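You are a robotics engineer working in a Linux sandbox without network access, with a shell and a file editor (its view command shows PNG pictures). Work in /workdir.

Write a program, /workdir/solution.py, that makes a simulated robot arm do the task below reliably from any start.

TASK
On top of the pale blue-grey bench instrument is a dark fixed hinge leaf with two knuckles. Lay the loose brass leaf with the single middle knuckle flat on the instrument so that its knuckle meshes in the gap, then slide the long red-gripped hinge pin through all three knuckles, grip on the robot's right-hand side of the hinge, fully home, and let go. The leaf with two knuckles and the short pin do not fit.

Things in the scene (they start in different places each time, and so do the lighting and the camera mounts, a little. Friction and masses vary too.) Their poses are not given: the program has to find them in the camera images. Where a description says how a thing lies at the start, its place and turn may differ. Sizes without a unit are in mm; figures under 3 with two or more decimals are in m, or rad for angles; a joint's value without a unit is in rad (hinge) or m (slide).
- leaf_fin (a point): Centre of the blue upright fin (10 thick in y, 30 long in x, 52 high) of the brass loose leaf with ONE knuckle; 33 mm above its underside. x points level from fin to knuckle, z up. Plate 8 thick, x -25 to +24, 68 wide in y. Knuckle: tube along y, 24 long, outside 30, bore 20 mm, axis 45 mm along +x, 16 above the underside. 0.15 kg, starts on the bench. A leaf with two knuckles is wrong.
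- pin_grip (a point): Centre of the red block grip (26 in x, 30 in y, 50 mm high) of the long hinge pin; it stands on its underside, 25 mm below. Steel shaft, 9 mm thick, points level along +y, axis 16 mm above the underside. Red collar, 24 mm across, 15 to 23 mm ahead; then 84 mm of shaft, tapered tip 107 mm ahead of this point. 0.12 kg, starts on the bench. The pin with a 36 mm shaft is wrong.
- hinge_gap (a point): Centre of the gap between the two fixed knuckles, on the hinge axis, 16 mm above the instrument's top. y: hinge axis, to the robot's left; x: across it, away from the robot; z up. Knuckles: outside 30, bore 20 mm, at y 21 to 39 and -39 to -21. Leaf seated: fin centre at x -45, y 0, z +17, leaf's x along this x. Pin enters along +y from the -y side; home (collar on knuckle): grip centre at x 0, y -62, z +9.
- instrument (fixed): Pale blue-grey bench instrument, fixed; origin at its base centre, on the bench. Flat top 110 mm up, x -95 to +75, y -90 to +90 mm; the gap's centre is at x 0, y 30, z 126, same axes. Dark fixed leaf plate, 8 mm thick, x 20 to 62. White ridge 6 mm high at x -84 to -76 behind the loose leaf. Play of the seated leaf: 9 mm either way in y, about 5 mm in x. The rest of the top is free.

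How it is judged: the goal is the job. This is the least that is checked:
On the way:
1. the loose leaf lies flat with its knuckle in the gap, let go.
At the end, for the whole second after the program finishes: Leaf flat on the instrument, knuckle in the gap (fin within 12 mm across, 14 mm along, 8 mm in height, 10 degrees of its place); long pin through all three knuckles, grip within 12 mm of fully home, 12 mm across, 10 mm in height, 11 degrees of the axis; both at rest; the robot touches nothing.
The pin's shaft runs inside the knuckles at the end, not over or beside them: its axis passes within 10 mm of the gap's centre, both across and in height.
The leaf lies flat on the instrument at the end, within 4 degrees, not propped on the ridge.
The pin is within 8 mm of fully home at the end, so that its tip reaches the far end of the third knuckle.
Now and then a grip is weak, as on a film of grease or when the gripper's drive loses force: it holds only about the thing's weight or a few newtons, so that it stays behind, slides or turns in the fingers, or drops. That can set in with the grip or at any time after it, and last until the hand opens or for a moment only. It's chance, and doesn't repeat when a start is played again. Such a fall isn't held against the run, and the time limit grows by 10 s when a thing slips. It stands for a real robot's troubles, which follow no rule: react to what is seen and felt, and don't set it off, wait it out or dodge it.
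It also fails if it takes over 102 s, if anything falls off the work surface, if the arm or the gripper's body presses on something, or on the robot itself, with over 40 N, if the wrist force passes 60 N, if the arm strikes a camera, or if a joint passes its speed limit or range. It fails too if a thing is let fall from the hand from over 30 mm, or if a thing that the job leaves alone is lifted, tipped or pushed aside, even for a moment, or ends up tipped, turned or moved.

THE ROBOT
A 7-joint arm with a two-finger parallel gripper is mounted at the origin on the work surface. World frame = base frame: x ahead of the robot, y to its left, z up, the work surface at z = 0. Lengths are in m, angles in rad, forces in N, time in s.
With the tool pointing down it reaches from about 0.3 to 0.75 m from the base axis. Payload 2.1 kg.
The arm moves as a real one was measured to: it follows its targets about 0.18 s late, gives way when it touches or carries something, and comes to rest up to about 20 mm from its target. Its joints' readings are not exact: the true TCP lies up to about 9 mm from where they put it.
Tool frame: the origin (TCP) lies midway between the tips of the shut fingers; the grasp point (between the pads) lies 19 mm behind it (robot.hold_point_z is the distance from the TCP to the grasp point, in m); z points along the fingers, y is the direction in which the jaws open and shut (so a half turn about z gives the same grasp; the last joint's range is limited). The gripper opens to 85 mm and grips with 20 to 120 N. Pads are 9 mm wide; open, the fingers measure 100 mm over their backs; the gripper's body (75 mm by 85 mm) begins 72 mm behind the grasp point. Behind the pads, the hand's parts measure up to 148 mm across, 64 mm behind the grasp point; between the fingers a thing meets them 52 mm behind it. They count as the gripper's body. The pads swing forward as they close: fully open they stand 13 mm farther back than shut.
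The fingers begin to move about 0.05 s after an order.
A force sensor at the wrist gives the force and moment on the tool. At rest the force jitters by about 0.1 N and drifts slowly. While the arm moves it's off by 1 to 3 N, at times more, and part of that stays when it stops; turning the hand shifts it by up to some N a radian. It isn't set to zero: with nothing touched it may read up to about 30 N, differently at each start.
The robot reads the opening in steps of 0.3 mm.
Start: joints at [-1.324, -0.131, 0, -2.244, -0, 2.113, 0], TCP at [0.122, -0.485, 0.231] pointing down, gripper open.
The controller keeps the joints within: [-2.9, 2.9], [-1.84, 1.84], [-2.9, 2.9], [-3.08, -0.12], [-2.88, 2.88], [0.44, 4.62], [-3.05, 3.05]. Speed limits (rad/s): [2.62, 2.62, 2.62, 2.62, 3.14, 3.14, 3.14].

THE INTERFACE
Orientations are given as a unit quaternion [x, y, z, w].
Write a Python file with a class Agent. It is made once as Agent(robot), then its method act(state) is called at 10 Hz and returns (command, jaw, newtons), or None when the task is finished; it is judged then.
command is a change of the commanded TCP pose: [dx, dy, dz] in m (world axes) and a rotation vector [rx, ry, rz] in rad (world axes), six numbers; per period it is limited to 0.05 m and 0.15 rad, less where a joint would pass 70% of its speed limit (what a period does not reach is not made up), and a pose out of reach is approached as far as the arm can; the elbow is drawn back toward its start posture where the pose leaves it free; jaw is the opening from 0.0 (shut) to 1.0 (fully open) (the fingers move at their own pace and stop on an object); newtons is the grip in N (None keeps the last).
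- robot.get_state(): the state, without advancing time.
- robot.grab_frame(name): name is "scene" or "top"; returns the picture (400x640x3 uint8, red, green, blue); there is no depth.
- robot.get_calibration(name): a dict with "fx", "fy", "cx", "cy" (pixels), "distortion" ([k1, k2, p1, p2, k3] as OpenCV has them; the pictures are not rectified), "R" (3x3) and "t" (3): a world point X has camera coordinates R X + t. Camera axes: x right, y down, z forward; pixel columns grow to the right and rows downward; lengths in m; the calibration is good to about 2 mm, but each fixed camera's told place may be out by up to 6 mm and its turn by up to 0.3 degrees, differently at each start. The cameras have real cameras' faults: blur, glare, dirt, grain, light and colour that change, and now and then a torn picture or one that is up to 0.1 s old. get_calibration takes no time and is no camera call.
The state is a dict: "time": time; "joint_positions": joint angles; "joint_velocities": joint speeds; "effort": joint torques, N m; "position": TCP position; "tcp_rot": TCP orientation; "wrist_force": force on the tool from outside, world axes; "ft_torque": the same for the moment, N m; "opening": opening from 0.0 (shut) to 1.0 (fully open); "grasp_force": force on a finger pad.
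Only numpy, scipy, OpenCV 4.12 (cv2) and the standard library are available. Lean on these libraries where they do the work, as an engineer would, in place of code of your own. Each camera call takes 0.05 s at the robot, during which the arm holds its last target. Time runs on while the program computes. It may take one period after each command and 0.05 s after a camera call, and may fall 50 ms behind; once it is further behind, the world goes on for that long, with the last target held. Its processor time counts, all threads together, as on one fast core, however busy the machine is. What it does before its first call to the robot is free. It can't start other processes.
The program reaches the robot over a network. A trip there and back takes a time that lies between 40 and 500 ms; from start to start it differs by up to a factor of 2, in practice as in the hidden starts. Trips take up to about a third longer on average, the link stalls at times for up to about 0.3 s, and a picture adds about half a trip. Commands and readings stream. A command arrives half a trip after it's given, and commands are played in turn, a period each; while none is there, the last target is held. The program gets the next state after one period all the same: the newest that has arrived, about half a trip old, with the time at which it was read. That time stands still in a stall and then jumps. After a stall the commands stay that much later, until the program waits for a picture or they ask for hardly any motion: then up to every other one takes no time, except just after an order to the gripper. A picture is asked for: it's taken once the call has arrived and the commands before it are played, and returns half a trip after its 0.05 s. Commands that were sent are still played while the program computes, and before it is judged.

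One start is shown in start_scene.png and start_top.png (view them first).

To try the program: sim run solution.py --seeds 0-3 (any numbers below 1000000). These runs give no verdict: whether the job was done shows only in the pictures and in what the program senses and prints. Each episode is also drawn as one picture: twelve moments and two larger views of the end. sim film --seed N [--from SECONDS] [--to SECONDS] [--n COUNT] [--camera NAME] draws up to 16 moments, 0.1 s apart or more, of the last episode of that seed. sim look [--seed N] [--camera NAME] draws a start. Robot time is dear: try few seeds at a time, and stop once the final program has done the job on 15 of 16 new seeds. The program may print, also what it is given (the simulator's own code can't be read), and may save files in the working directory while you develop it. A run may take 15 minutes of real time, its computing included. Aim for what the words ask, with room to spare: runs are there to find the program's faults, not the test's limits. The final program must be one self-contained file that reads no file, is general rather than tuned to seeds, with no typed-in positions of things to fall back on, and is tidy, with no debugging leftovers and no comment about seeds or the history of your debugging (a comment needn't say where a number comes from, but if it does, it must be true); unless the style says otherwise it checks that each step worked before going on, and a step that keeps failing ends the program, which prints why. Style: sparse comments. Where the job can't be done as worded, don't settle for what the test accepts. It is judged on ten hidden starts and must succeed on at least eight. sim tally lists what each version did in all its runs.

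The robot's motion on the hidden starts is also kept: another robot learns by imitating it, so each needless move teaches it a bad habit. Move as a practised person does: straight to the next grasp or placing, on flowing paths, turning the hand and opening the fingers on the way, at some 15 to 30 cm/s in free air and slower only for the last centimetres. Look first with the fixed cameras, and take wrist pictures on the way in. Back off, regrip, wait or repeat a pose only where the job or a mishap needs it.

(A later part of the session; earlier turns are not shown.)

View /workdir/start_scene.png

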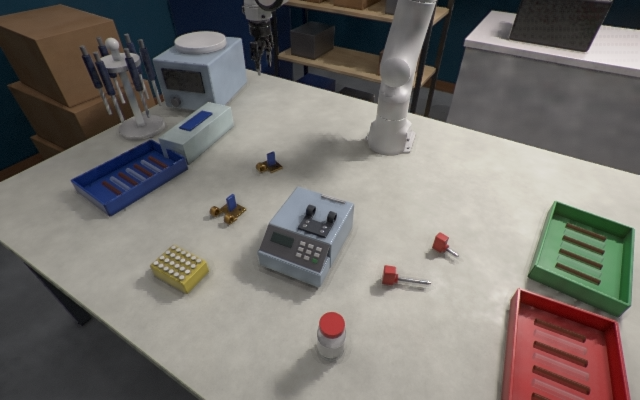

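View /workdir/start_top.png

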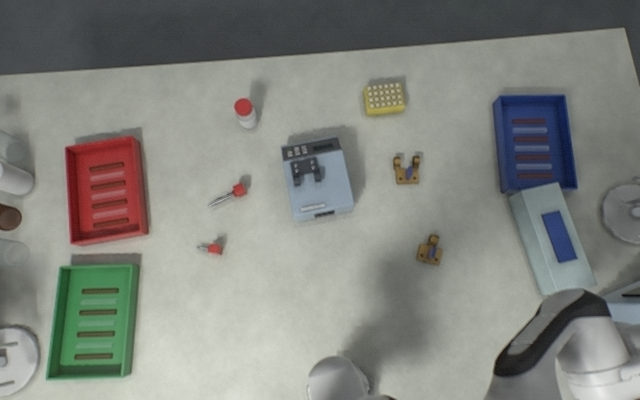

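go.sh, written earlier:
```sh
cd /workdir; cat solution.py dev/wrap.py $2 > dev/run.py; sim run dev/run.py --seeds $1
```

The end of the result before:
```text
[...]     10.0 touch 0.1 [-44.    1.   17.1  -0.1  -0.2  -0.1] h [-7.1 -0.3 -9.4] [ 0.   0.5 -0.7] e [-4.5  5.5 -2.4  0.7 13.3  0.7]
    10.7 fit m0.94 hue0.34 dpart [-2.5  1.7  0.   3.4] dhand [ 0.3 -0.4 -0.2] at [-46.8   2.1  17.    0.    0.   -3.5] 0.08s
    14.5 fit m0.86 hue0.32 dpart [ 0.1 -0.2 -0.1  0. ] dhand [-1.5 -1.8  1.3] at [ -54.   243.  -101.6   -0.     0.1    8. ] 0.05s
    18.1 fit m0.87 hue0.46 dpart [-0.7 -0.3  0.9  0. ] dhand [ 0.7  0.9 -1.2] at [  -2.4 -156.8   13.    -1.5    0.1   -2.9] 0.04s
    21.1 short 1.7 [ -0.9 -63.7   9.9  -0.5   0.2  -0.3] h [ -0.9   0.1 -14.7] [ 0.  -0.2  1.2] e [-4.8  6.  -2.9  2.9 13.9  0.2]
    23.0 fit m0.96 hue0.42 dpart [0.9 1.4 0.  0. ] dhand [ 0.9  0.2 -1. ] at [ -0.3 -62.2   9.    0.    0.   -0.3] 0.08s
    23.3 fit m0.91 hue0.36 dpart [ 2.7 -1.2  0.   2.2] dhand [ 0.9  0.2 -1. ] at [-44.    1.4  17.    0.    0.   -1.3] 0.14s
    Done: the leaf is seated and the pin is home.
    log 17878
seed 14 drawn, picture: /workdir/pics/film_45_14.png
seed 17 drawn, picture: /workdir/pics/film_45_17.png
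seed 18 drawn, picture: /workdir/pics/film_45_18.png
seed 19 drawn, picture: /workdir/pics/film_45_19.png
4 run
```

```bash
cd /workdir; (echo "PLANS={24245:('pin','bring',14,3,-.06),17878:('leaf','bring',14,3,-.06)}"; cat dev/slip.py) > /tmp/x.py; bash dev/go.sh 17,19 /tmp/x.py | grep -v '   res' | cut -c1-220; cd dev; python3 show.py 9462
```

View /workdir/pics/r.png

```text
seed 17: ran (23.21 s, 1.18 s of it while the program computed)
  peaks (forces smoothed over 0.04 s; joint_speed as a share of its limit): {'wrist_N': 5.42, 'joint_speed': 0.3}
  printed:
    4.8 fit m0.95 hue0.33 dpart [-0.5  1.8 -1.   0.1] dhand [-0.6  1.8 -0.9] at [-148.8 -310.4  -94.2   -0.     0.     8.7] 0.05s
    7.8 fit m0.92 hue0.36 dpart [ 0.2  0.6 -0.6  2.3] dhand [ 0.2 -0.  -0.2] at [-42.8  -0.1  54.1  -0.1   2.1   0.7] 0.07s
    9.2 touch -0.2 [-44.8   0.1  16.8  -0.1   0.   -0. ] h [ -3.5  -0.1 -10. ] [ 0.  -0.5 -0.6] e [-6.   4.2 -2.5  2.5 12.1 -0.7]
    9.8 fit m0.93 hue0.31 dpart [ 0.1 -0.4  0.   0.6] dhand [ 0.2 -0.4 -0. ] at [-44.6  -0.3  17.    0.    0.    0.5] 0.11s
    13.8 fit m0.86 hue0.13 dpart [ 0.9  0.4 -0.9  0. ] dhand [-2.9 -1.   2.9] at [-240.7  330.2 -102.6   -0.     0.     4. ] 0.07s
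    The grip on the pin is weak: gripping again.
    15.0 fit m0.85 hue0.14 dpart [ 1.1  0.5 -1.1  0. ] dhand [-1.7 -0.7  1.7] at [-240.   330.6 -102.4   -0.     0.1    3.6] 0.07s
    inject ('pin', 'bring', 14, 3, -0.06) [-194.4  245.5   12.9   -0.6    0.1    3.7]
    Mishap with the pin: it slipped out of the fingers.
    17.6 fit m-0.36 hue0.00 dpart [-0.4  0.2  0.   0. ] dhand [ 1.7 -2.  -1. ] at [-241.6  330.2 -101.     0.     0.     5.2] 0.10s
    17.9 fit m-0.72 hue0.00 dpart [0.  0.3 0.  0. ] dhand [ 0.8  0.4 -1.1] at [-241.2  330.3 -101.     0.     0.     5.2] 0.10s
    21.2 locate True [(0.93, [-145.0, 100.0, -111.0], [0.0, 1.0, 0.0])]
    21.7 fit m0.95 hue0.32 dpart [-0.8 -0.   0.   0.6] dhand [-0.1  1.5 -1.6] at [-45.4  -0.4  17.    0.    0.    1.2] 0.12s
    The pin has tipped over: standing it up.
    Stopped: the pin has tipped over where it cannot be stood up
    log 24245
seed 19: ran (34.37 s, 1.57 s of it while the program computed)
  peaks (forces smoothed over 0.04 s; joint_speed as a share of its limit): {'wrist_N': 6.82, 'joint_speed': 0.47}
  printed:
    5.0 fit m0.94 hue0.41 dpart [-1.6  4.9 -2.4  1. ] dhand [-0.2  2.7 -2. ] at [-108.2 -358.7  -95.6   -0.1    0.    15.5] 0.13s
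    inject ('leaf', 'bring', 14, 3, -0.06) [ -92.1 -266.8   19.4   -0.1   -0.    12. ]
    Mishap with the leaf: it slipped out of the fingers.
    7.6 fit m-0.02 hue0.00 dpart [-1.1  0.2  0.   2.7] dhand [-0.   1.9 -1. ] at [-107.7 -361.5  -93.     0.     0.    12. ] 0.12s
    8.0 fit m-0.12 hue0.00 dpart [-1.  -0.   0.   2.7] dhand [ 1.8 -1.9 -0.9] at [-107.5 -361.7  -93.     0.     0.    11.9] 0.09s
    11.2 locate True [(0.91, [-100.0, -197.0, -93.0], [0.0, 0.0, 1.0]), (-0.3, [-250.0, -452.0, -93.0], [0.0, 0.0, 1.0]), (-2.15, [30.0, 429.0, -93.0], [0.0, 0.0, 1.0])]
    18.2 fit m0.95 hue0.41 dpart [ 0.2 -0.8  0.2  2.9] dhand [ 1.7 -1.7 -1. ] at [-41.7  -0.2  54.9  -0.1  -2.8   1.6] 0.14s
    19.6 touch 0.3 [-44.1   0.6  17.3  -0.1   0.    0.1] h [ -4.9  -0.  -10.6] [ 0.   2.1 -1. ] e [-4.3  5.3 -2.7  0.8 14.1 -0.2]
    20.3 fit m0.94 hue0.35 dpart [-0.6  0.6  0.   0. ] dhand [-0.2 -0.1  0.2] at [-45.    0.9  17.    0.    0.    0.1] 0.04s
    24.0 fit m0.86 hue0.30 dpart [ 0.1 -0.2 -0.1  0. ] dhand [-2.3 -1.4  1.9] at [ -54.   242.9 -101.5   -0.     0.1    8. ] 0.08s
    27.7 fit m0.87 hue0.44 dpart [-0.7 -0.3  0.9  0. ] dhand [ 0.5  0.9 -1.1] at [  -1.4 -156.8   13.1   -1.6    0.1   -3. ] 0.05s
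    30.6 short 1.5 [  0.1 -63.5   9.9  -0.5   0.2  -0.3] h [ -1.1   0.1 -14.2] [ 0.  -0.2  1.2] e [-4.9  5.8 -3.   2.7 14.7 -0.1]
    32.6 fit m0.96 hue0.42 dpart [0.7 1.1 0.  0. ] dhand [ 0.7  0.2 -0.9] at [  0.6 -62.3   9.    0.    0.   -0.3] 0.09s
    32.9 fit m0.91 hue0.36 dpart [1.8 0.2 0.  0.9] dhand [ 0.7  0.2 -0.8] at [-43.3   1.4  17.    0.    0.    1. ] 0.12s
    Done: the leaf is seated and the pin is home.
    log 17878
seed 17 drawn, picture: /workdir/pics/film_47_17.png
seed 19 drawn, picture: /workdir/pics/film_47_19.png
2 run
```

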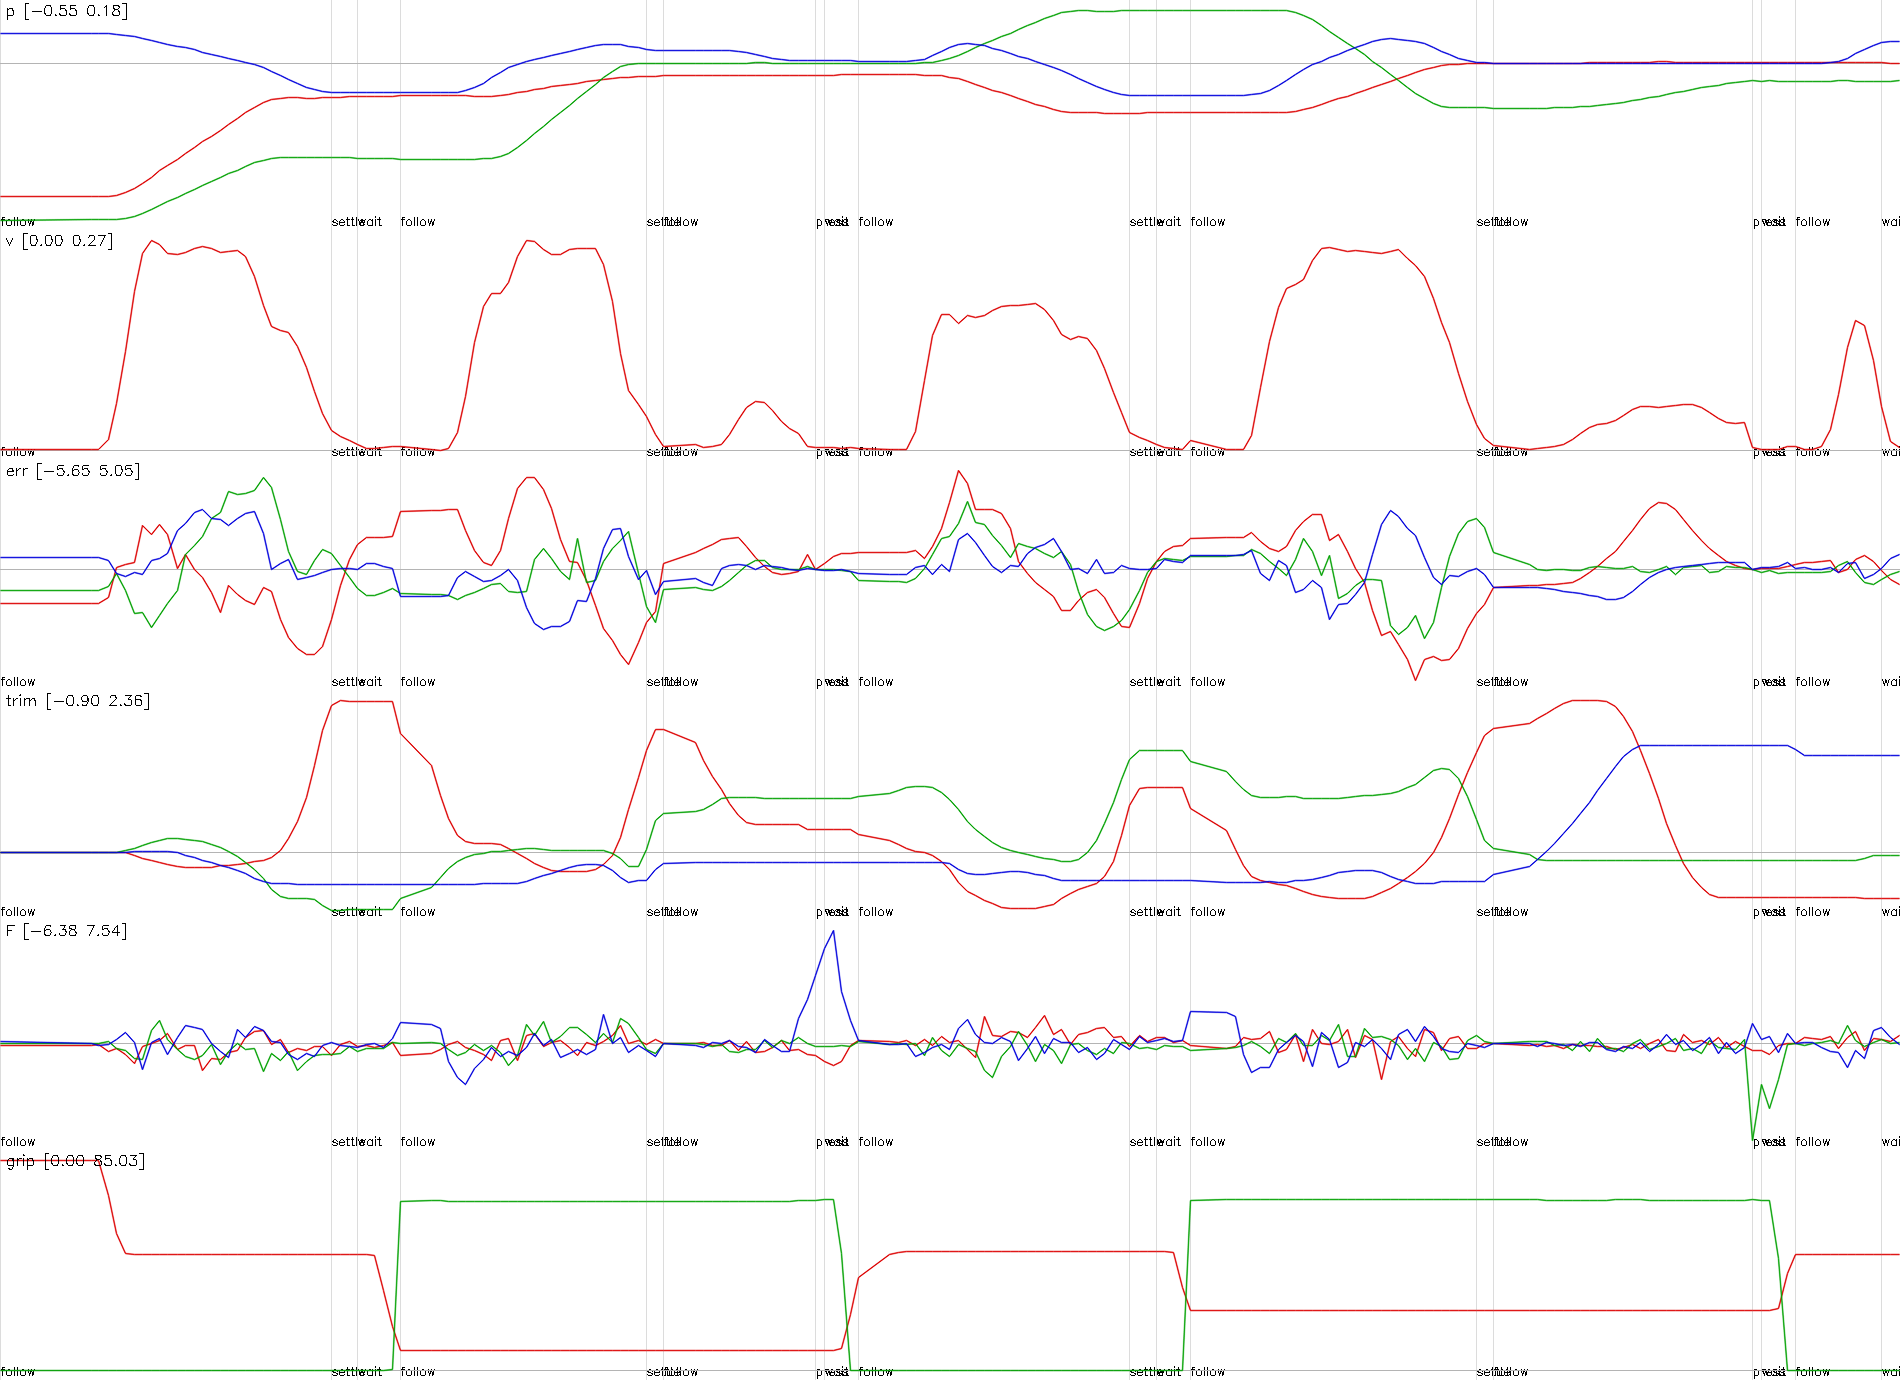

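```bash
cd /workdir/dev && export OMP_NUM_THREADS=1 && cat > /tmp/p.py <<'E'
from ed import *
rep("""        if not up[1]:
            plans += [(slanted(degrees), up, slanted(45), 8) for degrees in (0, -20)]
""","""        plans += [(slanted(degrees), up, slanted(45), 8) for degrees in ((-45,) if up[1] else (0, -25))]
""")
save()
E
PYTHONPATH=. python3 /tmp/p.py; python3 loc5.py 24245;python3 - <<'E'
import sys;sys.argv=['x'];sys.path.insert(0,'/workdir/dev')
from replay import *
import time
d,a=start(21212);a.leaf.pose=a.hinge@pose(SEAT);a.state=d['pics'][-1][2];a.servo=Servo(a.state['joint_positions']);a.aim=a.hand()
g=np.random.default_rng(0);res=[]
for i in range(60):
    up=[X,-X,Y][i%3]
    while 1:
        p=np.array([g.uniform(.38,.62),g.uniform(-.2,.35),abs(up)@mm(13,15,25)]);T=pose(p,turn(g.uniform(0,6.3)*Z)@Rotation.align_vectors([Z],[up])[0].as_matrix())
        if a.clearance(apply(T,PIN.points),a.pin)>.005:break
    a.pin.pose=T;t0=time.process_time();n=0
    try:
        while a.pin.pose[2,2]<.9 and n<4: a.pin.pose=a.plan_righting()[2];n+=1
    except Failure: n=-n-10;print(up,p*1e3,T[:3,2],round(distance_to_box(apply(inv(a.hinge),p)[:2],CASE[0][:2],CASE[1][:2])*1e3))
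    res.append((n,round(time.process_time()-t0,1)))
print(res)
E
```

```text
24245 [ 289.2   27.1 1227.2] [1161.7  377.   775. ]
      [0. 0. 1.] m 0.824 tr [0.048, 0.01] [35, 35]
      [1. 0. 0.] m 0.919 tr [0.148, 0.006] [25, 35]
      [-1. -0. -0.] m 0.900 tr [0.119, 0.008] [25, 35]
      [0. 1. 0.] m 0.927 tr [0.157, -0.029] [28, 7]
      [-0. -0. -1.] m 0.819 tr [0.049, 0.01] [36, 35]
  21.2 True [473.8 161.4  15. ] [0. 1. 0.] [ 0.3 -1.   0. ]
[(np.float64(12.4), 0), (np.float64(14.0), 0), (np.float64(14.4), 0), (np.float64(15.0), 0), (np.float64(15.3), 0), (np.float64(15.9), 0), (np.float64(16.5), 0), (np.float64(16.9), 0), (np.float64(19.1), 0), (np.float64(32.7), 0)]
   pick z [ 0.2 -0.7 -0.7] put z [ 0.4 -0.6 -0.7] [387.9 395.4  15. ] [-0.  0.  1.]
[0. 1. 0.] [536.6 -49.4  15. ] [-1.   0.3  0. ] 37
[(1, 0.4), (4, 1.1), (1, 0.2), (1, 0.3), (2, 0.5), (1, 0.2), (2, 0.7), (1, 0.4), (1, 0.2), (1, 0.4), (2, 0.6), (1, 0.3), (1, 0.3), (1, 0.4), (1, 0.3), (1, 0.3), (2, 0.5), (1, 0.2), (2, 0.8), (2, 0.6), (1, 0.2), (1, 0.3), (1, 0.4), (1, 0.2), (4, 1.2), (2, 0.5), (2, 0.4), (2, 0.5), (1, 0.2), (2, 0.4), (1, 0.5), (1, 0.3), (-10, 0.2), (2, 0.6), (4, 0.8), (1, 0.2), (2, 0.4), (1, 0.2), (1, 0.2), (1, 0.2), (1, 0.2), (1, 0.2), (1, 0.3), (1, 0.3), (1, 0.4), (2, 0.6), (1, 0.3), (1, 0.2), (1, 0.4), (1, 0.3), (1, 0.3), (2, 0.7), (2, 0.7), (2, 0.6), (2, 0.6), (2, 0.7), (1, 0.3), (1, 0.3), (2, 0.7), (2, 0.6)]
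```

```bash
cd /workdir/dev && export OMP_NUM_THREADS=1 && cat > marg.py <<'E'
from replay import *
import inspect
from common import load
def patch(fn,a,b):
    src=inspect.getsource(fn);assert a in src;exec(src.replace(a,b),solution.__dict__)
patch(solution.find_pins,"        if match > 0.7:","        print('  P m%.2f n%.3f f%.3f r%.2f'%(match,near[best],far[best],far[best]/near[best]),end='')\n        if match > 0.7:")
patch(solution.find_leaves,"        if score > 0.65:\n            match, poses = fit_each(views, shape, poses)\n","        if score > 0.65:\n            match, poses = fit_each(views, shape, poses);print('  L %.2f/%.2f m%.2f'%(tries[0][0],tries[1][0],match),end='')\n")
patch(solution.find_instrument,"    return fit_each","    print('I %.2f'%score,end='')\n    return fit_each")
obt=solution.best_turn
class R2:
    def __init__(s,d):s.d=d
    def get_calibration(s,n):return s.d['cal'][n]
    def grab_frame(s,n):return s.d['im'][n][0]
    def get_state(s):return s.d['st']
for d in load(): Agent(R2(d)).survey();print()
for k in (46810,21212,4740,9667,29905,24245,15300,17878,9462): start(k);print()
E
python3 marg.py
```

```text
I 0.69  L 0.77/0.95 m0.94  L 0.94/0.72 m0.92  P m0.91 n0.145 f0.158 r1.09  P m0.85 n0.046 f0.049 r1.07
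I 0.61  L 0.75/0.93 m0.94  L 0.94/0.75 m0.95  P m0.90 n0.205 f0.203 r0.99  P m0.92 n0.166 f0.007 r0.04  P m0.44 n0.072 f0.010 r0.13
I 0.67  L 0.93/0.78 m0.93  L 0.78/0.95 m0.94  P m0.92 n0.115 f0.123 r1.07  P m0.86 n0.115 f0.003 r0.03
I 0.71  L 0.76/0.95 m0.94  L 0.93/0.75 m0.95  P m0.92 n0.094 f0.001 r0.01  P m0.91 n0.141 f0.141 r1.00
I 0.70  L 0.93/0.76 m0.94  L 0.81/0.91 m0.95  P m0.93 n0.121 f0.147 r1.22  P m0.91 n0.138 f0.004 r0.03
I 0.67  L 0.74/0.90 m0.93  L 0.92/0.74 m0.96  P m0.92 n0.173 f0.006 r0.04  P m0.92 n0.192 f0.236 r1.22
I 0.65  L 0.76/0.87 m0.94  L 0.86/0.73 m0.94  P m0.87 n0.157 f0.011 r0.07  P m0.89 n0.153 f0.182 r1.19
I 0.71  L 0.93/0.75 m0.96  L 0.78/0.91 m0.95  P m0.93 n0.100 f0.107 r1.07  P m0.91 n0.136 f0.009 r0.06  P m0.53 n0.021 f0.022 r1.07
I 0.57  L 0.89/0.73 m0.95  L 0.74/0.88 m0.94  P m0.94 n0.088 f0.010 r0.11  P m0.93 n0.089 f0.132 r1.48  P m0.31 n0.015 f0.009 r0.64
I 0.74  L 0.94/0.77 m0.93  L 0.80/0.95 m0.95  P m0.90 n0.129 f0.002 r0.01  P m0.90 n0.094 f0.094 r1.00
I 0.70  L 0.95/0.78 m0.93  L 0.78/0.94 m0.94  P m0.91 n0.185 f0.014 r0.07  P m0.89 n0.217 f0.225 r1.04  P m0.41 n0.049 f0.047 r0.95
I 0.52  L 0.78/0.91 m0.93  L 0.93/0.75 m0.93  P m0.94 n0.115 f0.003 r0.02  P m0.95 n0.127 f0.132 r1.04  P m0.43 n0.035 f0.011 r0.33
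I 0.70  L 0.70/0.81 m0.82  L 0.83/0.68 m0.86  P m0.92 n0.076 f0.027 r0.36  P m0.92 n0.098 f0.098 r1.00  P m0.35 n0.019 f0.009 r0.49
I 0.71  L 0.77/0.94 m0.93  L 0.93/0.76 m0.95  P m0.93 n0.089 f0.008 r0.09  P m0.92 n0.132 f0.162 r1.23
I 0.67  L 0.88/0.72 m0.93  L 0.76/0.88 m0.95  P m0.93 n0.099 f0.008 r0.08  P m0.92 n0.118 f0.160 r1.36  P m0.42 n0.020 f0.010 r0.49
I 0.71  L 0.86/0.75 m0.93  L 0.71/0.85 m0.91  P m0.92 n0.132 f0.018 r0.14  P m0.92 n0.118 f0.126 r1.06  P m0.34 n0.019 f0.014 r0.72
I 0.53  L 0.73/0.85 m0.88  L 0.85/0.64 m0.89  P m0.94 n0.090 f0.009 r0.10  P m0.93 n0.088 f0.144 r1.64
I 0.59  L 0.79/0.92 m0.94  L 0.93/0.76 m0.94  P m0.91 n0.138 f0.010 r0.07  P m0.91 n0.130 f0.165 r1.27
I 0.68  L 0.95/0.76 m0.94  L 0.79/0.94 m0.94  P m0.88 n0.172 f0.008 r0.05  P m0.91 n0.199 f0.220 r1.11  P m0.36 n0.032 f0.013 r0.42
I 0.72  L 0.74/0.89 m0.91  L 0.88/0.70 m0.92  P m0.92 n0.093 f0.018 r0.19  P m0.93 n0.092 f0.159 r1.72  P m0.32 n0.021 f0.011 r0.56
I 0.57  L 0.77/0.90 m0.94  L 0.89/0.72 m0.94  P m0.95 n0.115 f0.008 r0.07  P m0.95 n0.121 f0.099 r0.82  P m0.41 n0.014 f0.014 r0.95
```

```bash
cd /workdir/dev && cp ../solution.py solution_dbg.py && cat > /tmp/p.py <<'E'
from ed import *
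rep("        self.patch = patch\n","")
rep("        self.clarity = clear\n","")
rep("        self.dbg = (residual, noise, self.belief.surprise(H, residual, noise))\n","")
rep("        self.found = found\n","")
rep("slanted(45), 8) for","slanted(45), 12) for")
rep("if cost < 25 and","if cost < 30 and")
rep("if f[0] > 0.8]","if f[0] > 0.7]")
rep("GOOD_MATCH = 0.75\n","GOOD_MATCH, FAIR_MATCH = 0.75, 0.65\n")
rep("if match > GOOD_MATCH and (resting or","if match > FAIR_MATCH and (resting or")
rep("""COLOURS = dict(bench=(185, 185, 185), brass=(140, 100, 40), blue=(45, 55, 140), red=(170, 50, 50),
               steel=(130, 130, 135), case=(140, 160, 180), dark=(60, 60, 65), white=(200, 200, 200),
               hole=(50, 35, 20), panel=(90, 90, 95), black=(45, 45, 45))


def nominal(names):
    return (np.array([COLOURS[name] for name in names], np.float32) / 185) @ OPPONENT.T
""","""COLOURS = dict(brass=(140, 100, 40), blue=(45, 55, 140), red=(170, 50, 50), steel=(130, 130, 135),
               case=(140, 160, 180), dark=(60, 60, 65), white=(200, 200, 200), hole=(50, 35, 20),
               panel=(90, 90, 95), black=(45, 45, 45))
BENCH_GREY = 185
""")
rep("self.colours = nominal(self.names)","self.colours = np.float32([COLOURS[name] for name in self.names]) @ OPPONENT.T / BENCH_GREY")
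rep("""def strength(colour, image):
""","""def strength(colour, image):
    \"\"\"How red, brass or blue each pixel is.\"\"\"
""")
rep("""    bar = box('black', (-width / 2, width / 2), (-thickness / 2, thickness / 2), (-thickness / 3, length + thickness / 3))
""","""    bar = box('black', (-width / 2, width / 2), (-thickness / 2, thickness / 2),
              (-thickness / 3, length + thickness / 3))
""")
rep("""    return Shape([palm, link(drive, crank, 10, 9.4), link(root, joint, 24.5, 10.3), pad, body, link(crank, heel, 25.3, 10),
                  link(joint + [2.2, 0], joint + [2.2, 35], 12.5, 4.2), link(joint, heel, 15, 9.7)], origin=(0, 0, 3.3))
""","""    links = [link(drive, crank, 10, 9.4), link(root, joint, 24.5, 10.3), link(crank, heel, 25.3, 10),
             link(joint + [2.2, 0], joint + [2.2, 35], 12.5, 4.2), link(joint, heel, 15, 9.7)]
    return Shape([palm, pad, body] + links, origin=(0, 0, 3.3))
""")
rep("""        change = self.palette[b] - self.palette[a] + ((b == 0) * 1. - (a == 0))[:, None] * self.behind.reshape(-1, 3)[cells]
""","""        uncovered = (b == 0) * 1. - (a == 0)
        change = self.palette[b] - self.palette[a] + uncovered[:, None] * self.behind.reshape(-1, 3)[cells]
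""")
rep("""    pixels = [np.vstack([camera.project(poses[i][:3, 3]) for poses in sightings]) for i, camera in enumerate(cameras)]
""","""    pixels = [camera.project([poses[i][:3, 3] for poses in sightings]) for i, camera in enumerate(cameras)]
""")
rep("""        return np.concatenate([x[:len(spread)]] + [(c.project(points) - uv).ravel() / 0.25 for c, uv in zip(cameras, pixels)])
""","""        misses = [camera.project(points) - uv for camera, uv in zip(cameras, pixels)]
        return np.r_[x[:len(spread)], np.ravel(misses) / 0.25]
""")
rep("JOINT_STIFFNESS = np.diag","# The arm's typical give, friction and joint zero errors.\nJOINT_STIFFNESS = np.diag")
rep("""        view.scenery = self.spares + [(p.shape, p.pose) for p in (self.leaf, self.pin) if p.pose is not None and p is not subject]
""","""        view.scenery = self.others(subject)
""")
rep("""    def obstacles(self, part):""","""    def others(self, part):
        return self.spares + [(p.shape, p.pose) for p in (self.leaf, self.pin) if p is not part and p.pose is not None]

    def obstacles(self, part):""")
rep("""        others = self.spares + [(p.shape, p.pose) for p in (self.leaf, self.pin) if p is not part]
""","")
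rep("for shape, T in others]","for shape, T in self.others(part)]")
rep("for shape, T in views['top'].scenery)","for shape, T in self.others(part))")
rep("""        sight = np.cross(seen[:3, 1], np.cross(seen[:3, 3] - view.camera.eye, seen[:3, 1]))
""","""        sight = np.cross(seen[:3, 1], np.cross(seen[:3, 3] - view.camera.eye, seen[:3, 1]))
        sight /= norm(sight)
""")
rep("true_up_shaft(view, seen, sight / norm(sight), visible)","true_up_shaft(view, seen, sight, visible)")
rep("axis=1), sight[None] / norm(sight)","axis=1), sight[None]")
rep("""        for twist in np.transpose([np.convolve(np.interp(clock, times, axis), blend, 'valid') for axis in np.transpose(knots)]):
""","""        path = [np.convolve(np.interp(clock, times, axis), blend, 'valid') for axis in np.transpose(knots)]
        for twist in np.transpose(path):
""")
rep("""            return pose(((11 if up[0] else -2) * next_up - 2 * up) * MM, np.c_[np.cross(closing, approach), closing, approach])
""","""            point = ((11 if up[0] else -2) * next_up - 2 * up) * MM
            return pose(point, np.c_[np.cross(closing, approach), closing, approach])
""")
rep("""                print('Done: the leaf is seated and the pin is home.')
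""","""                off = [np.round(self.misplacement(p)[:2] / MM, 1) for p in (self.leaf, self.pin)]
                print(f'Done. Across and along the hinge, the leaf is {off[0]} mm and the pin {off[1]} mm off.')
""")
rep("""        self.width, self.grip_faltered = 0, False
""","""        self.width, self.grip_faltered = 0, False
        self.backdrops, self.spares = {}, []
""")
rep("""    def survey(self):
        self.backdrops, self.spares = {}, []
""","""    def survey(self):
""")
save()
E
PYTHONPATH=. python3 /tmp/p.py; cd ..; awk 'length>120{print FILENAME": "FNR": "length}' solution.py; python3 -m pyflakes solution.py 2>/dev/null; python3 - <<'E'
import re,ast
s=open('/workdir/solution.py').read()
names=set(re.findall(r'def (\w+)',s))|set(re.findall(r'^([A-Z_]+) =',s,re.M))|set(re.findall(r'self\.(\w+)',s))
print([n for n in names if len(re.findall(r'\b'+n+r'\b',s))<2])
E
grep -n '#' solution.py; sed -n '/^class Agent/,$p' solution.py
```

```text
['act']
40:# ---------------------------------------------------------------- poses
86:# ---------------------------------------------------------------- shapes, in mm
128:# Brightness, which shadows upset, counts for less than the two colour differences.
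240:# ---------------------------------------------------------------- drawing and fitting
468:# ---------------------------------------------------------------- finding things
647:# ---------------------------------------------------------------- the arm
652:# The arm's typical give, friction and joint zero errors.
777:# ---------------------------------------------------------------- the job
852:    # ---- what is known
922:    # ---- looking
1023:    # ---- moving
1137:    # ---- the steps
1266:    # ---- after a mishap
class Agent:
    def __init__(self, robot):
        self.robot = robot
        self.leaf = Part('leaf', LEAF, [(pose(mm(1, 0, -11), DOWN), 10 * MM), (pose(mm(0, 0, -2), ACROSS_X), 30 * MM)],
                         height=33 * MM, weight=1.5, turn_limit=0.14, place=SEAT, parking=SEAT)
        self.pin = Part('pin', PIN, [(pose(mm(0, 0, -12), ACROSS_X), 26 * MM)],
                        height=25 * MM, weight=1.2, turn_limit=0.08, place=HOME, parking=mm(42, -82, 9))
        self.belief = Belief()
        self.jaw, self.squeeze, self.held, self.loaded = STROKE, GRIP_FORCE, None, False
        self.width, self.grip_faltered = 0, False
        self.backdrops, self.spares = {}, []
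        self.steps = self.job()

    def act(self, state):
        self.state = state
        try:
            return next(self.steps), self.jaw / STROKE, self.squeeze
        except StopIteration:
            return None
        except Failure as reason:
            print('Stopped:', reason)
            return None

    def job(self):
        self.servo = Servo(self.state['joint_positions'])
        self.aim, self.rest_force = self.hand(), np.array(self.state['wrist_force'])
        self.survey()
        for _ in range(ATTEMPTS):
            part = self.pin if self.leaf_seated() else self.leaf
            try:
                if part is self.leaf:
                    yield from self.lay_leaf()
                elif self.pin.pose[2, 2] < 0.9:
                    yield from self.stand_pin_up()
                elif not self.pin_home():
                    yield from self.fit_pin()
            except Mishap as mishap:
                print(f'Mishap with the {part.name}: {mishap}.')
                yield from self.recover(part)
            if self.leaf_seated() and self.pin_home():
                off = [np.round(self.misplacement(p)[:2] / MM, 1) for p in (self.leaf, self.pin)]
                print(f'Done. Across and along the hinge, the leaf is {off[0]} mm and the pin {off[1]} mm off.')
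                return
        raise Failure(f'the {part.name} keeps going wrong')

    # ---- what is known

    def hand(self):
        T, J, _ = kinematics(self.state['joint_positions'])
        return nudge(T, self.belief.error(J))

    def carried(self):
        return self.hand() @ self.belief.in_hand()

    def to_carry(self, T):
        """The hand's pose that puts the part at T, given in the hinge's frame."""
        return self.hinge @ T @ inv(self.belief.in_hand())

    def at_hinge(self, T):
        return inv(self.hinge) @ T

    def misplacement(self, part):
        return between(pose(part.place), self.at_hinge(part.pose))

    def leaf_seated(self):
        off = self.misplacement(self.leaf)
        bore = apply(self.at_hinge(self.leaf.pose), BORE)
        return np.all(abs(bore) < mm(5.5, 10, 4)) and abs(off[0]) < 7 * MM and norm(off[3:]) < np.radians(7)

    def pin_home(self):
        return self.threaded(self.pin.pose) and abs(self.misplacement(self.pin)[1]) < 4.5 * MM

    def threaded(self, T):
        off = between(pose(HOME), self.at_hinge(T))
        return abs(off[0]) < 9 * MM and abs(off[2]) < 9 * MM and -86 * MM < off[1] < 8 * MM and norm(off[3:]) < 0.2

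    def others(self, part):
        return self.spares + [(p.shape, p.pose) for p in (self.leaf, self.pin) if p is not part and p.pose is not None]

    def obstacles(self, part):
        """Boxes to keep out of while handling a part, each with the pose of its frame."""
        boxes = [(self.hinge, *CASE), (self.hinge, *KNUCKLES)]
        return boxes + [(T, *TALL_PARTS.get(shape, shape.bounds)) for shape, T in self.others(part)]

    def clearance(self, points, part):
        return min(distance_to_box(apply(inv(T), points), low, high).min() for T, low, high in self.obstacles(part))

    def in_sight(self, name, points):
        """Whether the instrument leaves a camera's view of the points free."""
        rays = self.cameras[name].eye - points
        along = points + np.linspace(0.01, 0.25, 25)[:, None, None] * rays
        return distance_to_box(apply(inv(self.hinge), along), CASE[0], CASE[1]).min() > -3 * MM

    def force(self):
        return self.state['wrist_force'] - self.rest_force

    def opening(self):
        return self.state['opening'] * STROKE

    def holding(self):
        return self.held is not None and self.opening() > self.width - 4 * MM

    def firm(self):
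        return self.state['grasp_force'] > GRIP_FORCE / 2

    def learn(self, H, residual, noise):
        before = self.belief.error(self.servo.J)
        self.belief.update(H, residual, noise)
        self.aim = nudge(self.aim, self.belief.error(self.servo.J) - before)

    def learn_level(self, level):
        """The part in the hand rests on a surface at this level."""
        H = self.belief.effects(self.state['joint_positions'])[1][2:]
        self.learn(H, np.array([level + self.held.height - self.carried()[2, 3]]), np.diag([0.6 * MM]) ** 2)

    # ---- looking

    def look(self, name, subject=None):
        frame = self.robot.grab_frame(name)
        self.state = self.robot.get_state()
        view = View(self.cameras[name], frame)
        view.backdrop = self.backdrops.get(name)
        view.scenery = self.others(subject)
        return view

    def survey(self):
        for _ in range(4):
            self.cameras = {name: Camera(self.robot.get_calibration(name)) for name in ('scene', 'top')}
            views = [self.look(name) for name in self.cameras]
            hinge, leaves, pins = find_instrument(views), find_leaves(views), find_pins(views)
            missing = [name for name, seen in (('instrument', hinge), ('leaf', leaves and leaves[0][0]),
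                                               ('long pin', pins and pins[0][0])) if not seen]
            if not missing:
                break
        else:
            raise Failure('could not find the ' + ' or the '.join(missing))
        sightings = [hinge] + [poses for _, poses in leaves[:1] + pins[:1] + leaves[1:2] + pins[1:2]]
        self.hinge, self.leaf.pose, self.pin.pose, *spares = align_cameras([v.camera for v in views], sightings)
        self.spares = list(zip([WRONG_LEAF] * len(leaves[1:2]) + [PIN_GRIP], spares))
        self.vacant = [self.leaf.pose[:2, 3], self.pin.pose[:2, 3]]
        for name, view in zip(self.cameras, views):
            self.backdrops[name] = self.without_parts(view)

    def without_parts(self, view):
        backdrop = view.image.copy()
        for shape, T in [(LEAF, self.leaf.pose), (PIN, self.pin.pose), *self.spares]:
            window = view.camera.window(apply(T, shape.points), 10)
            covered = ndimage.binary_dilation(view.camera.silhouette(shape, T, window), iterations=4)
            around = np.float32(~covered)[..., None]
            fill = soften(backdrop[window] * around, 6) / (soften(around, 6) + 1e-6)
            backdrop[window][covered] = fill[covered]
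        return backdrop

    def fit_with_hand(self, view, shape, T, freedoms):
        """Fit a part and the fingers together; the match, their poses and the covariance."""
        hand, finger = self.hand(), finger_shape(round(self.opening() / MM))
        near, far = (1, 2) if (view.camera.eye - hand[:3, 3]) @ hand[:3, 1] > 0 else (2, 1)
        items = [(shape, T), (finger, hand), (finger, hand @ HALF_TURN)]
        patch = Patch(view, items, {far: 0.5, near: 2}, hidden_by=(WRIST, hand))
        freedoms = freedoms + shifts(view.camera.across(hand[:3, 3]), items=(1, 2))
        (T, hand, _), covariance = refine([patch], [T for _, T in items], freedoms)
        return patch.score(), T, hand, covariance

    def fit_held(self, view, resting):
        """As fit_with_hand, for the load; also the axes about which its turn was measured."""
        T, hand = self.carried(), self.hand()
        slides = shifts(view.camera.across(T[:3, 3]))
        if self.held is self.leaf:
            axes = hand[:3, 2:3].T if resting else hand[:3, 1:3].T
            return *self.fit_with_hand(view, LEAF, T, slides + spins(axes, 0.15)), axes
        visible = min(-50 * MM - self.at_hinge(T)[1, 3], 100 * MM) if self.threaded(T) else 100 * MM
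        seen, clear = true_up_shaft(view, T, hand[:3, 2], visible)
        match, seen, hand, covariance = self.fit_with_hand(view, PIN, seen, slides)
        sight = np.cross(seen[:3, 1], np.cross(seen[:3, 3] - view.camera.eye, seen[:3, 1]))
        sight /= norm(sight)
        if clear:
            seen, clear = true_up_shaft(view, seen, sight, visible)
        if not clear:
            return match, pose(seen[:3, 3], T[:3, :3]), hand, covariance, np.zeros((0, 3))
        return match, seen, hand, np.insert(np.insert(covariance, 2, 0, axis=0), 2, 0, axis=1), sight[None]

    def look_in_hand(self, resting=False):
        """Measure where the hand and its load are."""
        for _ in range(3):
            view = self.look('scene', self.held)
            match, T, seen_hand, covariance, axes = self.fit_held(view, resting)
            off = between(self.carried(), T)
            if match > FAIR_MATCH and (resting or norm(axes @ off[3:]) < self.held.turn_limit):
                break
        else:
            if resting:
                return
            raise Mishap('it has turned or slid in the fingers')
        across, hand_across = view.camera.across(self.carried()[:3, 3]), view.camera.across(self.hand()[:3, 3])
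        of_hand, of_part, of_turn = self.belief.effects(self.state['joint_positions'])
        H = np.vstack([across @ of_part, axes @ of_turn, hand_across @ of_hand])
        noise = 4 * covariance + np.diag([0.5 * MM] * 2 + [0.012] * len(axes) + [1 * MM] * 2) ** 2
        residual = np.r_[across @ off[:3], axes @ off[3:], hand_across @ between(self.hand(), seen_hand)[:3]]
        self.belief.wander()
        if not resting and (self.grip_faltered or self.belief.surprise(H, residual, noise) > 4):
            self.belief.loosen(0.06 if self.grip_faltered else 0.02)
        self.grip_faltered = False
        self.learn(H, residual, noise)

    def see_at_rest(self, part):
        """Measure a part that has been let go; False if it doesn't stand about where it was left."""
        T = flattened(part.pose, TOP * (part.pose[2, 3] > TOP) + part.height)
        shape, freedoms = (LEAF, ON_SURFACE) if part is self.leaf else (PIN_GRIP, shifts([X, Y]))
        for _ in range(2):
            view = self.look('scene', part)
            match, seen, _, _ = self.fit_with_hand(view, shape, T, freedoms)
            if match > GOOD_MATCH and norm(between(T, seen)[:3]) < 12 * MM:
                part.pose = seen if part is self.leaf or self.threaded(seen) else true_up_shaft(view, seen, Z)[0]
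                return True
        return False

    # ---- moving

    def step(self, aim):
        self.aim = aim
        reading = nudge(aim, -self.belief.error(self.servo.J))
        load = self.held.weight if self.loaded else 0
        free = norm(self.force()) < 3.5
        return self.servo.command(reading, kinematics(self.state['joint_positions'])[0], load, free)

    def wait(self, periods, until=lambda: False):
        for _ in range(periods):
            if until():
                return
            yield np.zeros(6)

    def follow(self, legs, until):
        """Follow (pose, speed) legs with blended corners; True if stopped early."""
        start, knots, times = self.aim, [np.zeros(6)], [0]
        for T, speed in legs:
            knots.append(between(start, T))
            leg = knots[-1] - knots[-2]
            times.append(times[-1] + max(norm(leg[:3]) / speed, norm(leg[3:]) / TURN_SPEED, 1e-3))
        blend = np.array([1, 2, 3, 3, 2, 1]) / 12
        clock = np.arange(2 - len(blend), times[-1] / PERIOD + len(blend)) * PERIOD
        path = [np.convolve(np.interp(clock, times, axis), blend, 'valid') for axis in np.transpose(knots)]
        for twist in np.transpose(path):
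            yield self.step(nudge(start, twist))
            if until():
                return True
        return False

    def in_trouble(self):
        """Checked each period in free air."""
        if norm(self.force()) > 10:
            self.yield_to_contact()
            raise Mishap('the hand bumped into something')
        self.rest_force = self.rest_force + 0.15 * self.force()
        return self.dropped()

    def dropped(self):
        if self.loaded and self.squeeze >= GRIP_FORCE and not self.firm():
            self.grip_faltered, self.squeeze = True, 120
        if self.held and not self.holding():
            raise Mishap('it slipped out of the fingers')
        return False

    def settle(self, tolerance):
        for count in range(12):
            error = between(self.hand(), self.aim)
            speed = norm(self.servo.J[:3] @ self.state['joint_velocities'])
            if speed < 0.012 and norm(error[:3]) < tolerance * (1 + count / 5):
                break
            yield self.step(self.aim)
            self.in_trouble()

    def yield_to_contact(self):
        self.aim = self.hand()
        self.servo.jump(kinematics(self.state['joint_positions'])[0])

    def press(self, legs, direction, threshold, astray=lambda: False):
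        """Follow legs until something pushes back; True if it did."""
        self.rest_force = np.array(self.state['wrist_force'])

        def touching():
            return self.dropped() or -self.force() @ direction > threshold or norm(self.force()) > 12 or astray()
        if not (yield from self.follow(legs, touching)):
            yield from self.wait(4, touching)
        touched = touching()
        if touched:
            self.yield_to_contact()
            yield self.step(self.aim)
        return touched

    def back_off(self, offset, speed):
        yield from self.follow([(moved(self.aim, offset), speed)], lambda: False)
        yield from self.wait(3)
        self.rest_force = np.array(self.state['wrist_force'])

    def route(self, goal, rise, drop):
        """Legs of the lowest arch from here to above the goal that clears everything in between."""
        start, twist = self.aim, between(self.aim, goal)
        outline = hand_outline(GAP)
        if self.held:
            outline = np.vstack([outline, apply(self.belief.in_hand(), self.held.shape.points[::5])])
        boxes = [(inv(T), low, high, apply(T, list(product(*zip(low, high))))[:, 2].max())
                 for T, low, high in self.obstacles(self.held)]
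        shares, heights = np.linspace(0, 1, 21), []
        for share in shares:
            T = nudge(start, share * twist)
            points, floor = apply(T, outline), np.full(len(outline), CLUTTER)
            for to_box, low, high, top in boxes:
                if top > CLUTTER:
                    over = distance_to_box(apply(to_box, points * [1, 1, 0] + top * Z), low, high) < 25 * MM
                    floor[over] = np.maximum(floor[over], top)
            heights.append(T[2, 3] + np.max(floor + 26 * MM - points[:, 2]))
        heights[0], heights[-1] = max(heights[0], start[2, 3] + rise), max(heights[-1], goal[2, 3] + drop)
        hull = ConvexHull(np.vstack([np.c_[shares, heights], [[0, -1], [1, -1]]]))
        legs = []
        for i in sorted(v for v in hull.vertices if v < len(shares)):
            T = nudge(start, shares[i] * twist)
            T[2, 3] = heights[i]
            legs.append((T, CRUISE if i else 0.2))
        return legs

    def travel(self, goal, rise, drop, tolerance):
        if norm((goal - self.aim)[:2, 3]) < 20 * MM and norm(between(self.aim, goal)[3:]) < 0.3:
            legs = [(pose([*goal[:2, 3], max(self.aim[2, 3], goal[2, 3])], goal[:3, :3]), 0.08)]
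        else:
            legs = self.route(goal, rise, drop)
        if legs[-1][0][2, 3] > goal[2, 3] + 25 * MM:
            legs.append((moved(goal, 25 * MM * Z), 0.16))
        yield from self.follow(legs + [(goal, 0.08)], self.in_trouble)
        yield from self.settle(tolerance)

    # ---- the steps

    def choose_grasp(self, part):
        """The usual grasp with the least turning, unless something or a joint's range is in its way."""
        options = []
        for (grasp, width), flip in product(part.grasps, (np.eye(4), HALF_TURN)):
            pick, place = part.pose @ grasp @ flip, self.hinge @ pose(part.place) @ grasp @ flip
            turning = norm(between(self.aim, pick)[3:]) + norm(between(pick, place)[3:])
            crowding = max(3 * MM - self.clearance(apply(pick, hand_outline(GAP)), part), 0)
            cost = turning + 4 * (grasp is not part.grasps[0][0]) + crowding / MM + (flip is HALF_TURN)
            options.append((cost, grasp @ flip, width, [pick, place]))
        for _, grasp, width, path in sorted(options, key=lambda option: option[0]):
            if reachable(self.servo.q, path):
                return grasp, width
        raise Failure(f'the {part.name} is out of reach')

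    def pick(self, part, grasp, width):
        self.jaw, self.width = max(GAP, width + 22 * MM), width
        yield from self.travel(part.pose @ grasp, 0, 85 * MM, 2.5 * MM)
        for _ in range(8):
            self.jaw = 0
            yield from self.wait(9, self.firm)
            if not -4 * MM < self.opening() - width < 9 * MM:
                raise Mishap('the fingers did not close on it')
            self.held, T = part, inv(self.hand()) @ part.pose
            self.belief.take(nudge(T, np.r_[0, 0, 0, -between(inv(grasp), T)[3] * X]))
            if part.pose[2, 2] > 0.999 and self.in_sight('scene', apply(part.pose, part.shape.points[::8])):
                self.look_in_hand(resting=True)
                self.learn_level(part.pose[2, 3] - part.height)
            else:
                yield from self.wait(3)
                self.belief.loosen()
            if self.firm():
                self.loaded = True
                return
            print(f'The grip on the {part.name} is weak: gripping again.')
            part.pose = moved(part.pose, (self.carried() - part.pose)[:3, 3] * [1, 1, 0])
            self.held, self.jaw = None, width + 14 * MM
            yield from self.wait(5)
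        raise Failure(f'the grip on the {part.name} stays weak')

    def release(self):
        self.held.pose = self.carried()
        self.held, self.loaded, self.jaw = None, False, max(GAP, self.width + 18 * MM)
        yield from self.wait(4)
        self.rest_force, self.squeeze = np.array(self.state['wrist_force']), GRIP_FORCE

    def bring(self, T, drop):
        """Carry the part to T, in the hinge's frame, and see where it really is."""
        yield from self.travel(self.to_carry(T), 60 * MM, drop, 3 * MM)
        self.look_in_hand()
        off = between(self.carried(), self.hinge @ T)
        if norm(off[:3]) > 7 * MM or norm(off[3:]) > 0.08:
            yield from self.travel(self.to_carry(T), 0, 0, 2 * MM)

    def lower(self, T, threshold):
        """Lower the part onto the instrument at T; how far above that it came to rest."""
        goal = self.to_carry(T)
        height = self.aim[2, 3] - goal[2, 3]
        legs = [(moved(goal, max(height - 6 * MM, 8 * MM) * Z), 0.04), (moved(goal, 8 * MM * Z), 0.07),
                (moved(goal, -(11 + threshold) * MM * Z), 0.025)]
        yield from self.press(legs, -Z, threshold)
        return self.hand()[2, 3] - goal[2, 3]

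    def lay_leaf(self):
        yield from self.pick(self.leaf, *self.choose_grasp(self.leaf))
        for _ in range(3):
            yield from self.bring(pose(SEAT + 38 * MM * Z), 20 * MM)
            above = yield from self.lower(pose(SEAT), 3.0)
            if above < 14 * MM:
                break
            print('The leaf caught on a knuckle: lifting it again.')
            yield from self.back_off(max(38 * MM - above, 10 * MM) * Z, 0.1)
            self.belief.loosen()
        else:
            raise Mishap('it will not go down into the gap')
        if abs(above) < 4 * MM and not self.grip_faltered:
            self.learn_level(TOP)
        yield from self.release()
        if not self.see_at_rest(self.leaf) or not self.leaf_seated():
            raise Mishap('it is not seated')

    def pin_at(self, y, offset):
        """The pin on its way in; its tip is on the axis while its grip rides high over the instrument's edge."""
        tilt = np.interp(y, [-125 * MM, -80 * MM], [np.radians(1.6), np.radians(0.4)])
        R = turn(-tilt * X)
        return pose(offset + (y + PIN_TIP[1]) * Y - R @ PIN_TIP, R)

    def pin_astray(self):
        off = self.at_hinge(self.carried())[:3, 3] - HOME
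        return off[1] > -84 * MM and (abs(off[0]) > 8 * MM or off[2] > 9 * MM)

    def slide_in(self, offset):
        """Push the pin along the axis until it stops; how far short of home that is."""
        first = max(self.at_hinge(self.carried())[1, 3] + 3 * MM, PIN_START_Y + 5 * MM)
        stages = [(first, 0.02), (-135 * MM, 0.035), (-80 * MM, 0.06), (HOME[1] + 24 * MM, 0.035)]
        legs = [(self.to_carry(self.pin_at(y, offset)), speed) for y, speed in stages if y >= first]
        yield from self.press(legs, self.hinge[:3, 1], 4.0, self.pin_astray)
        return HOME[1] - self.at_hinge(self.carried())[1, 3]

    def withdraw(self, distance):
        distance = min(distance, self.at_hinge(self.carried())[1, 3] - PIN_START_Y + 3 * MM)
        yield from self.back_off(-max(distance, 0) * self.hinge[:3, 1], 0.06)

    def fit_pin(self):
        threaded = self.threaded(self.pin.pose)
        yield from self.pick(self.pin, *self.choose_grasp(self.pin))
        centre = apply(self.at_hinge(self.leaf.pose), BORE)[0] / 2 * X
        if not threaded:
            yield from self.bring(self.pin_at(PIN_START_Y, centre), 30 * MM)
        for offset in (mm(0, 0, 0), mm(0, 0, 2), mm(-4, 0, -2), mm(4, 0, 3)):
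            short = yield from self.slide_in(centre + offset)
            if self.pin_astray():
                yield from self.withdraw(np.inf)
                raise Mishap('it ran beside the knuckles')
            if short < 6 * MM:
                break
            print(f'The pin stopped {short / MM:.0f} mm short: easing back.')
            yield from self.withdraw(14 * MM)
            self.dropped()
            self.look_in_hand()
        else:
            yield from self.withdraw(np.inf)
            raise Mishap('it will not go through the knuckles')
        yield from self.release()
        yield from self.back_off(75 * MM * Z, 0.18)
        if not (self.see_at_rest(self.pin) and self.pin_home() and self.see_at_rest(self.leaf)):
            raise Mishap('the hinge does not look finished')

    # ---- after a mishap

    def set_down(self, part):
        """Stand the part on the instrument, with a light grip so that it levels itself, and let go."""
        place, threaded = pose(part.parking), part is self.pin and self.threaded(self.carried())
        if threaded and self.at_hinge(self.carried())[1, 3] > -112 * MM:
            place = flattened(self.at_hinge(self.carried()), HOME[2])
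        else:
            if threaded:
                yield from self.withdraw(np.inf)
            yield from self.travel(self.to_carry(moved(place, 38 * MM * Z)), 30 * MM, 0, 3 * MM)
        self.squeeze = 20
        yield from self.lower(place, 7.0)
        yield from self.release()

    def recover(self, part):
        """Get the hand empty and find out where the parts now are."""
        for _ in range(3):
            try:
                if self.holding():
                    yield from self.set_down(part)
            except Mishap as mishap:
                print(f'While setting it down: {mishap}.')
                yield from self.back_off(25 * MM * Z, 0.1)
        if self.holding():
            raise Failure(f'could not set the {part.name} down')
        self.held, self.loaded, self.jaw, self.squeeze = None, False, GAP, GRIP_FORCE
        yield from self.wait(4, lambda: self.opening() > GAP - 3 * MM)
        if norm(self.aim[:3, 3] - part.pose[:3, 3]) < 50 * MM:
            yield from self.back_off(65 * MM * Z, 0.18)
        yield from self.find_again(part)
        if part is self.pin:
            yield from self.find_again(self.leaf)

    def find_again(self, part):
        """Unless the part stands where it was left, get out of the top camera's way and search for it."""
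        if part.pose[2, 2] > 0.95 and self.see_at_rest(part):
            return
        bearing = np.arctan2(self.aim[1, 3], self.aim[0, 3])
        for side in (-np.sign(bearing), np.sign(bearing)):
            goal = pose(R=turn(np.clip(bearing + 0.9 * side, -1, 1) * Z)) @ pose([0.38, 0, 0.25], DOWN)
            yield from self.follow(self.route(goal, 0, 0), lambda: False)
            yield from self.wait(4)
            self.rest_force = np.array(self.state['wrist_force'])
            if self.locate(part):
                return
        raise Failure(f'cannot find the {part.name} lying in a way that it can be gripped')

    def locate(self, part):
        views = {name: self.look(name, part) for name in self.cameras}
        marks, fit = (PIN_MARKS, fit_fallen_pin) if part is self.pin else (LEAF_MARKS, fit_fallen_leaf)
        found = []
        for level in (0, TOP):
            for point in blobs([views['top']], marks, level, 0.1):
                on_top = distance_to_box(apply(inv(self.hinge), point)[:2], CASE[0][:2], mm(80, 60, 0)[:2]) < 0
                taken = any(distance_to_box(apply(inv(T), point + 15 * MM * Z), *shape.bounds) < 0
                            for shape, T in self.others(part))
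                around = point + mm(25, 25, 25) * [[-1, 0, 0.3], [1, 0, 0.3], [0, -1, 0.3], [0, 1, 0.3]]
                seen_by = [view for name, view in views.items() if self.in_sight(name, around)]
                if on_top == (level == TOP) and seen_by and not taken:
                    found.append(fit(seen_by, point))
        match, T = max(found, key=lambda f: f[0], default=(0, None))
        if match < GOOD_MATCH:
            return False
        aligned = pose([*T[:2, 3], TOP + part.height], self.hinge[:3, :3])
        shaft_hidden = part is self.pin and self.at_hinge(T)[1, 3] > -100 * MM and T[2, 3] > TOP + 20 * MM
        part.pose = aligned if shaft_hidden and self.threaded(aligned) else T
        return True

    def plan_righting(self):
        """A grasp and a pose that bring the pin a quarter turn nearer to upright, or else out of a tight spot."""
        T = self.pin.pose
        up = np.round(T[2, :3])
        next_up, width = Y if up[2] else Z, 30 * MM if up[0] else 26 * MM
        outline, options = hand_outline(width + 22 * MM), []

        def slanted(degrees):
            closing, slant = np.cross(up, next_up), np.radians(degrees)
            approach = -np.cos(slant) * up - np.sin(slant) * next_up
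            point = ((11 if up[0] else -2) * next_up - 2 * up) * MM
            return pose(point, np.c_[np.cross(closing, approach), closing, approach])

        def awkward(hand):
            towards_base = max(-hand[:2, 2] @ hand[:2, 3] / norm(hand[:2, 3]), 0)
            return max(8 * MM - self.clearance(apply(hand, outline), self.pin), 0) / MM + 2 * towards_base

        spots = [np.r_[T[:2, 3], TOP * (T[2, 3] > TOP)]] + [np.r_[xy, 0] for xy in self.vacant]
        plans = [(slanted(degrees), next_up, self.pin.grasps[0][0], 0) for degrees in (35, 45, 55)]
        plans += [(slanted(degrees), up, slanted(45), 12) for degrees in ((-45,) if up[1] else (0, -25))]
        for grasp, then_up, next_grasp, penalty in plans:
            stance, pick = Rotation.align_vectors([Z], [then_up])[0].as_matrix(), T @ grasp
            penalty += awkward(pick)
            flips = [g for g in (grasp, grasp @ HALF_TURN) if reachable(self.servo.q, [moved(T @ g, 0.1 * Z), T @ g])]
            for place, R in product(spots, yaws(30)):
                target = pose(place + abs(then_up) @ mm(13, 15, 25) * Z, R @ stance)
                room = self.clearance(apply(moved(target, 15 * MM * Z), PIN.points[::6]), self.pin)
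                cost = (penalty + awkward(target @ grasp) + awkward(target @ next_grasp) + max(12 - room / MM, 0)
                        + norm(between(T, target) * [5, 5, 5, 1, 1, 1]) + norm(between(target, self.hinge)[3:]))
                options += [(cost + norm(between(self.aim, T @ g)[3:]), g, target) for g in flips]
        for cost, grasp, target in sorted(options, key=lambda option: option[0])[:80]:
            path = [moved(end @ grasp, height * Z) for end in (T, target) for height in (0.1, 0)]
            if cost < 30 and reachable(self.servo.q, path):
                return grasp, width, target
        raise Failure('the pin has tipped over where it cannot be stood up')

    def stand_pin_up(self):
        print('The pin has tipped over: standing it up.')
        grasp, width, target = self.plan_righting()
        yield from self.pick(self.pin, grasp, width)
        target = self.at_hinge(target)
        yield from self.travel(self.to_carry(moved(target, 20 * MM * Z)), 60 * MM, 40 * MM, 4 * MM)
        yield from self.lower(target, 3.0)
        yield from self.release()
        yield from self.back_off(75 * MM * Z, 0.18)
        yield from self.find_again(self.pin)
```

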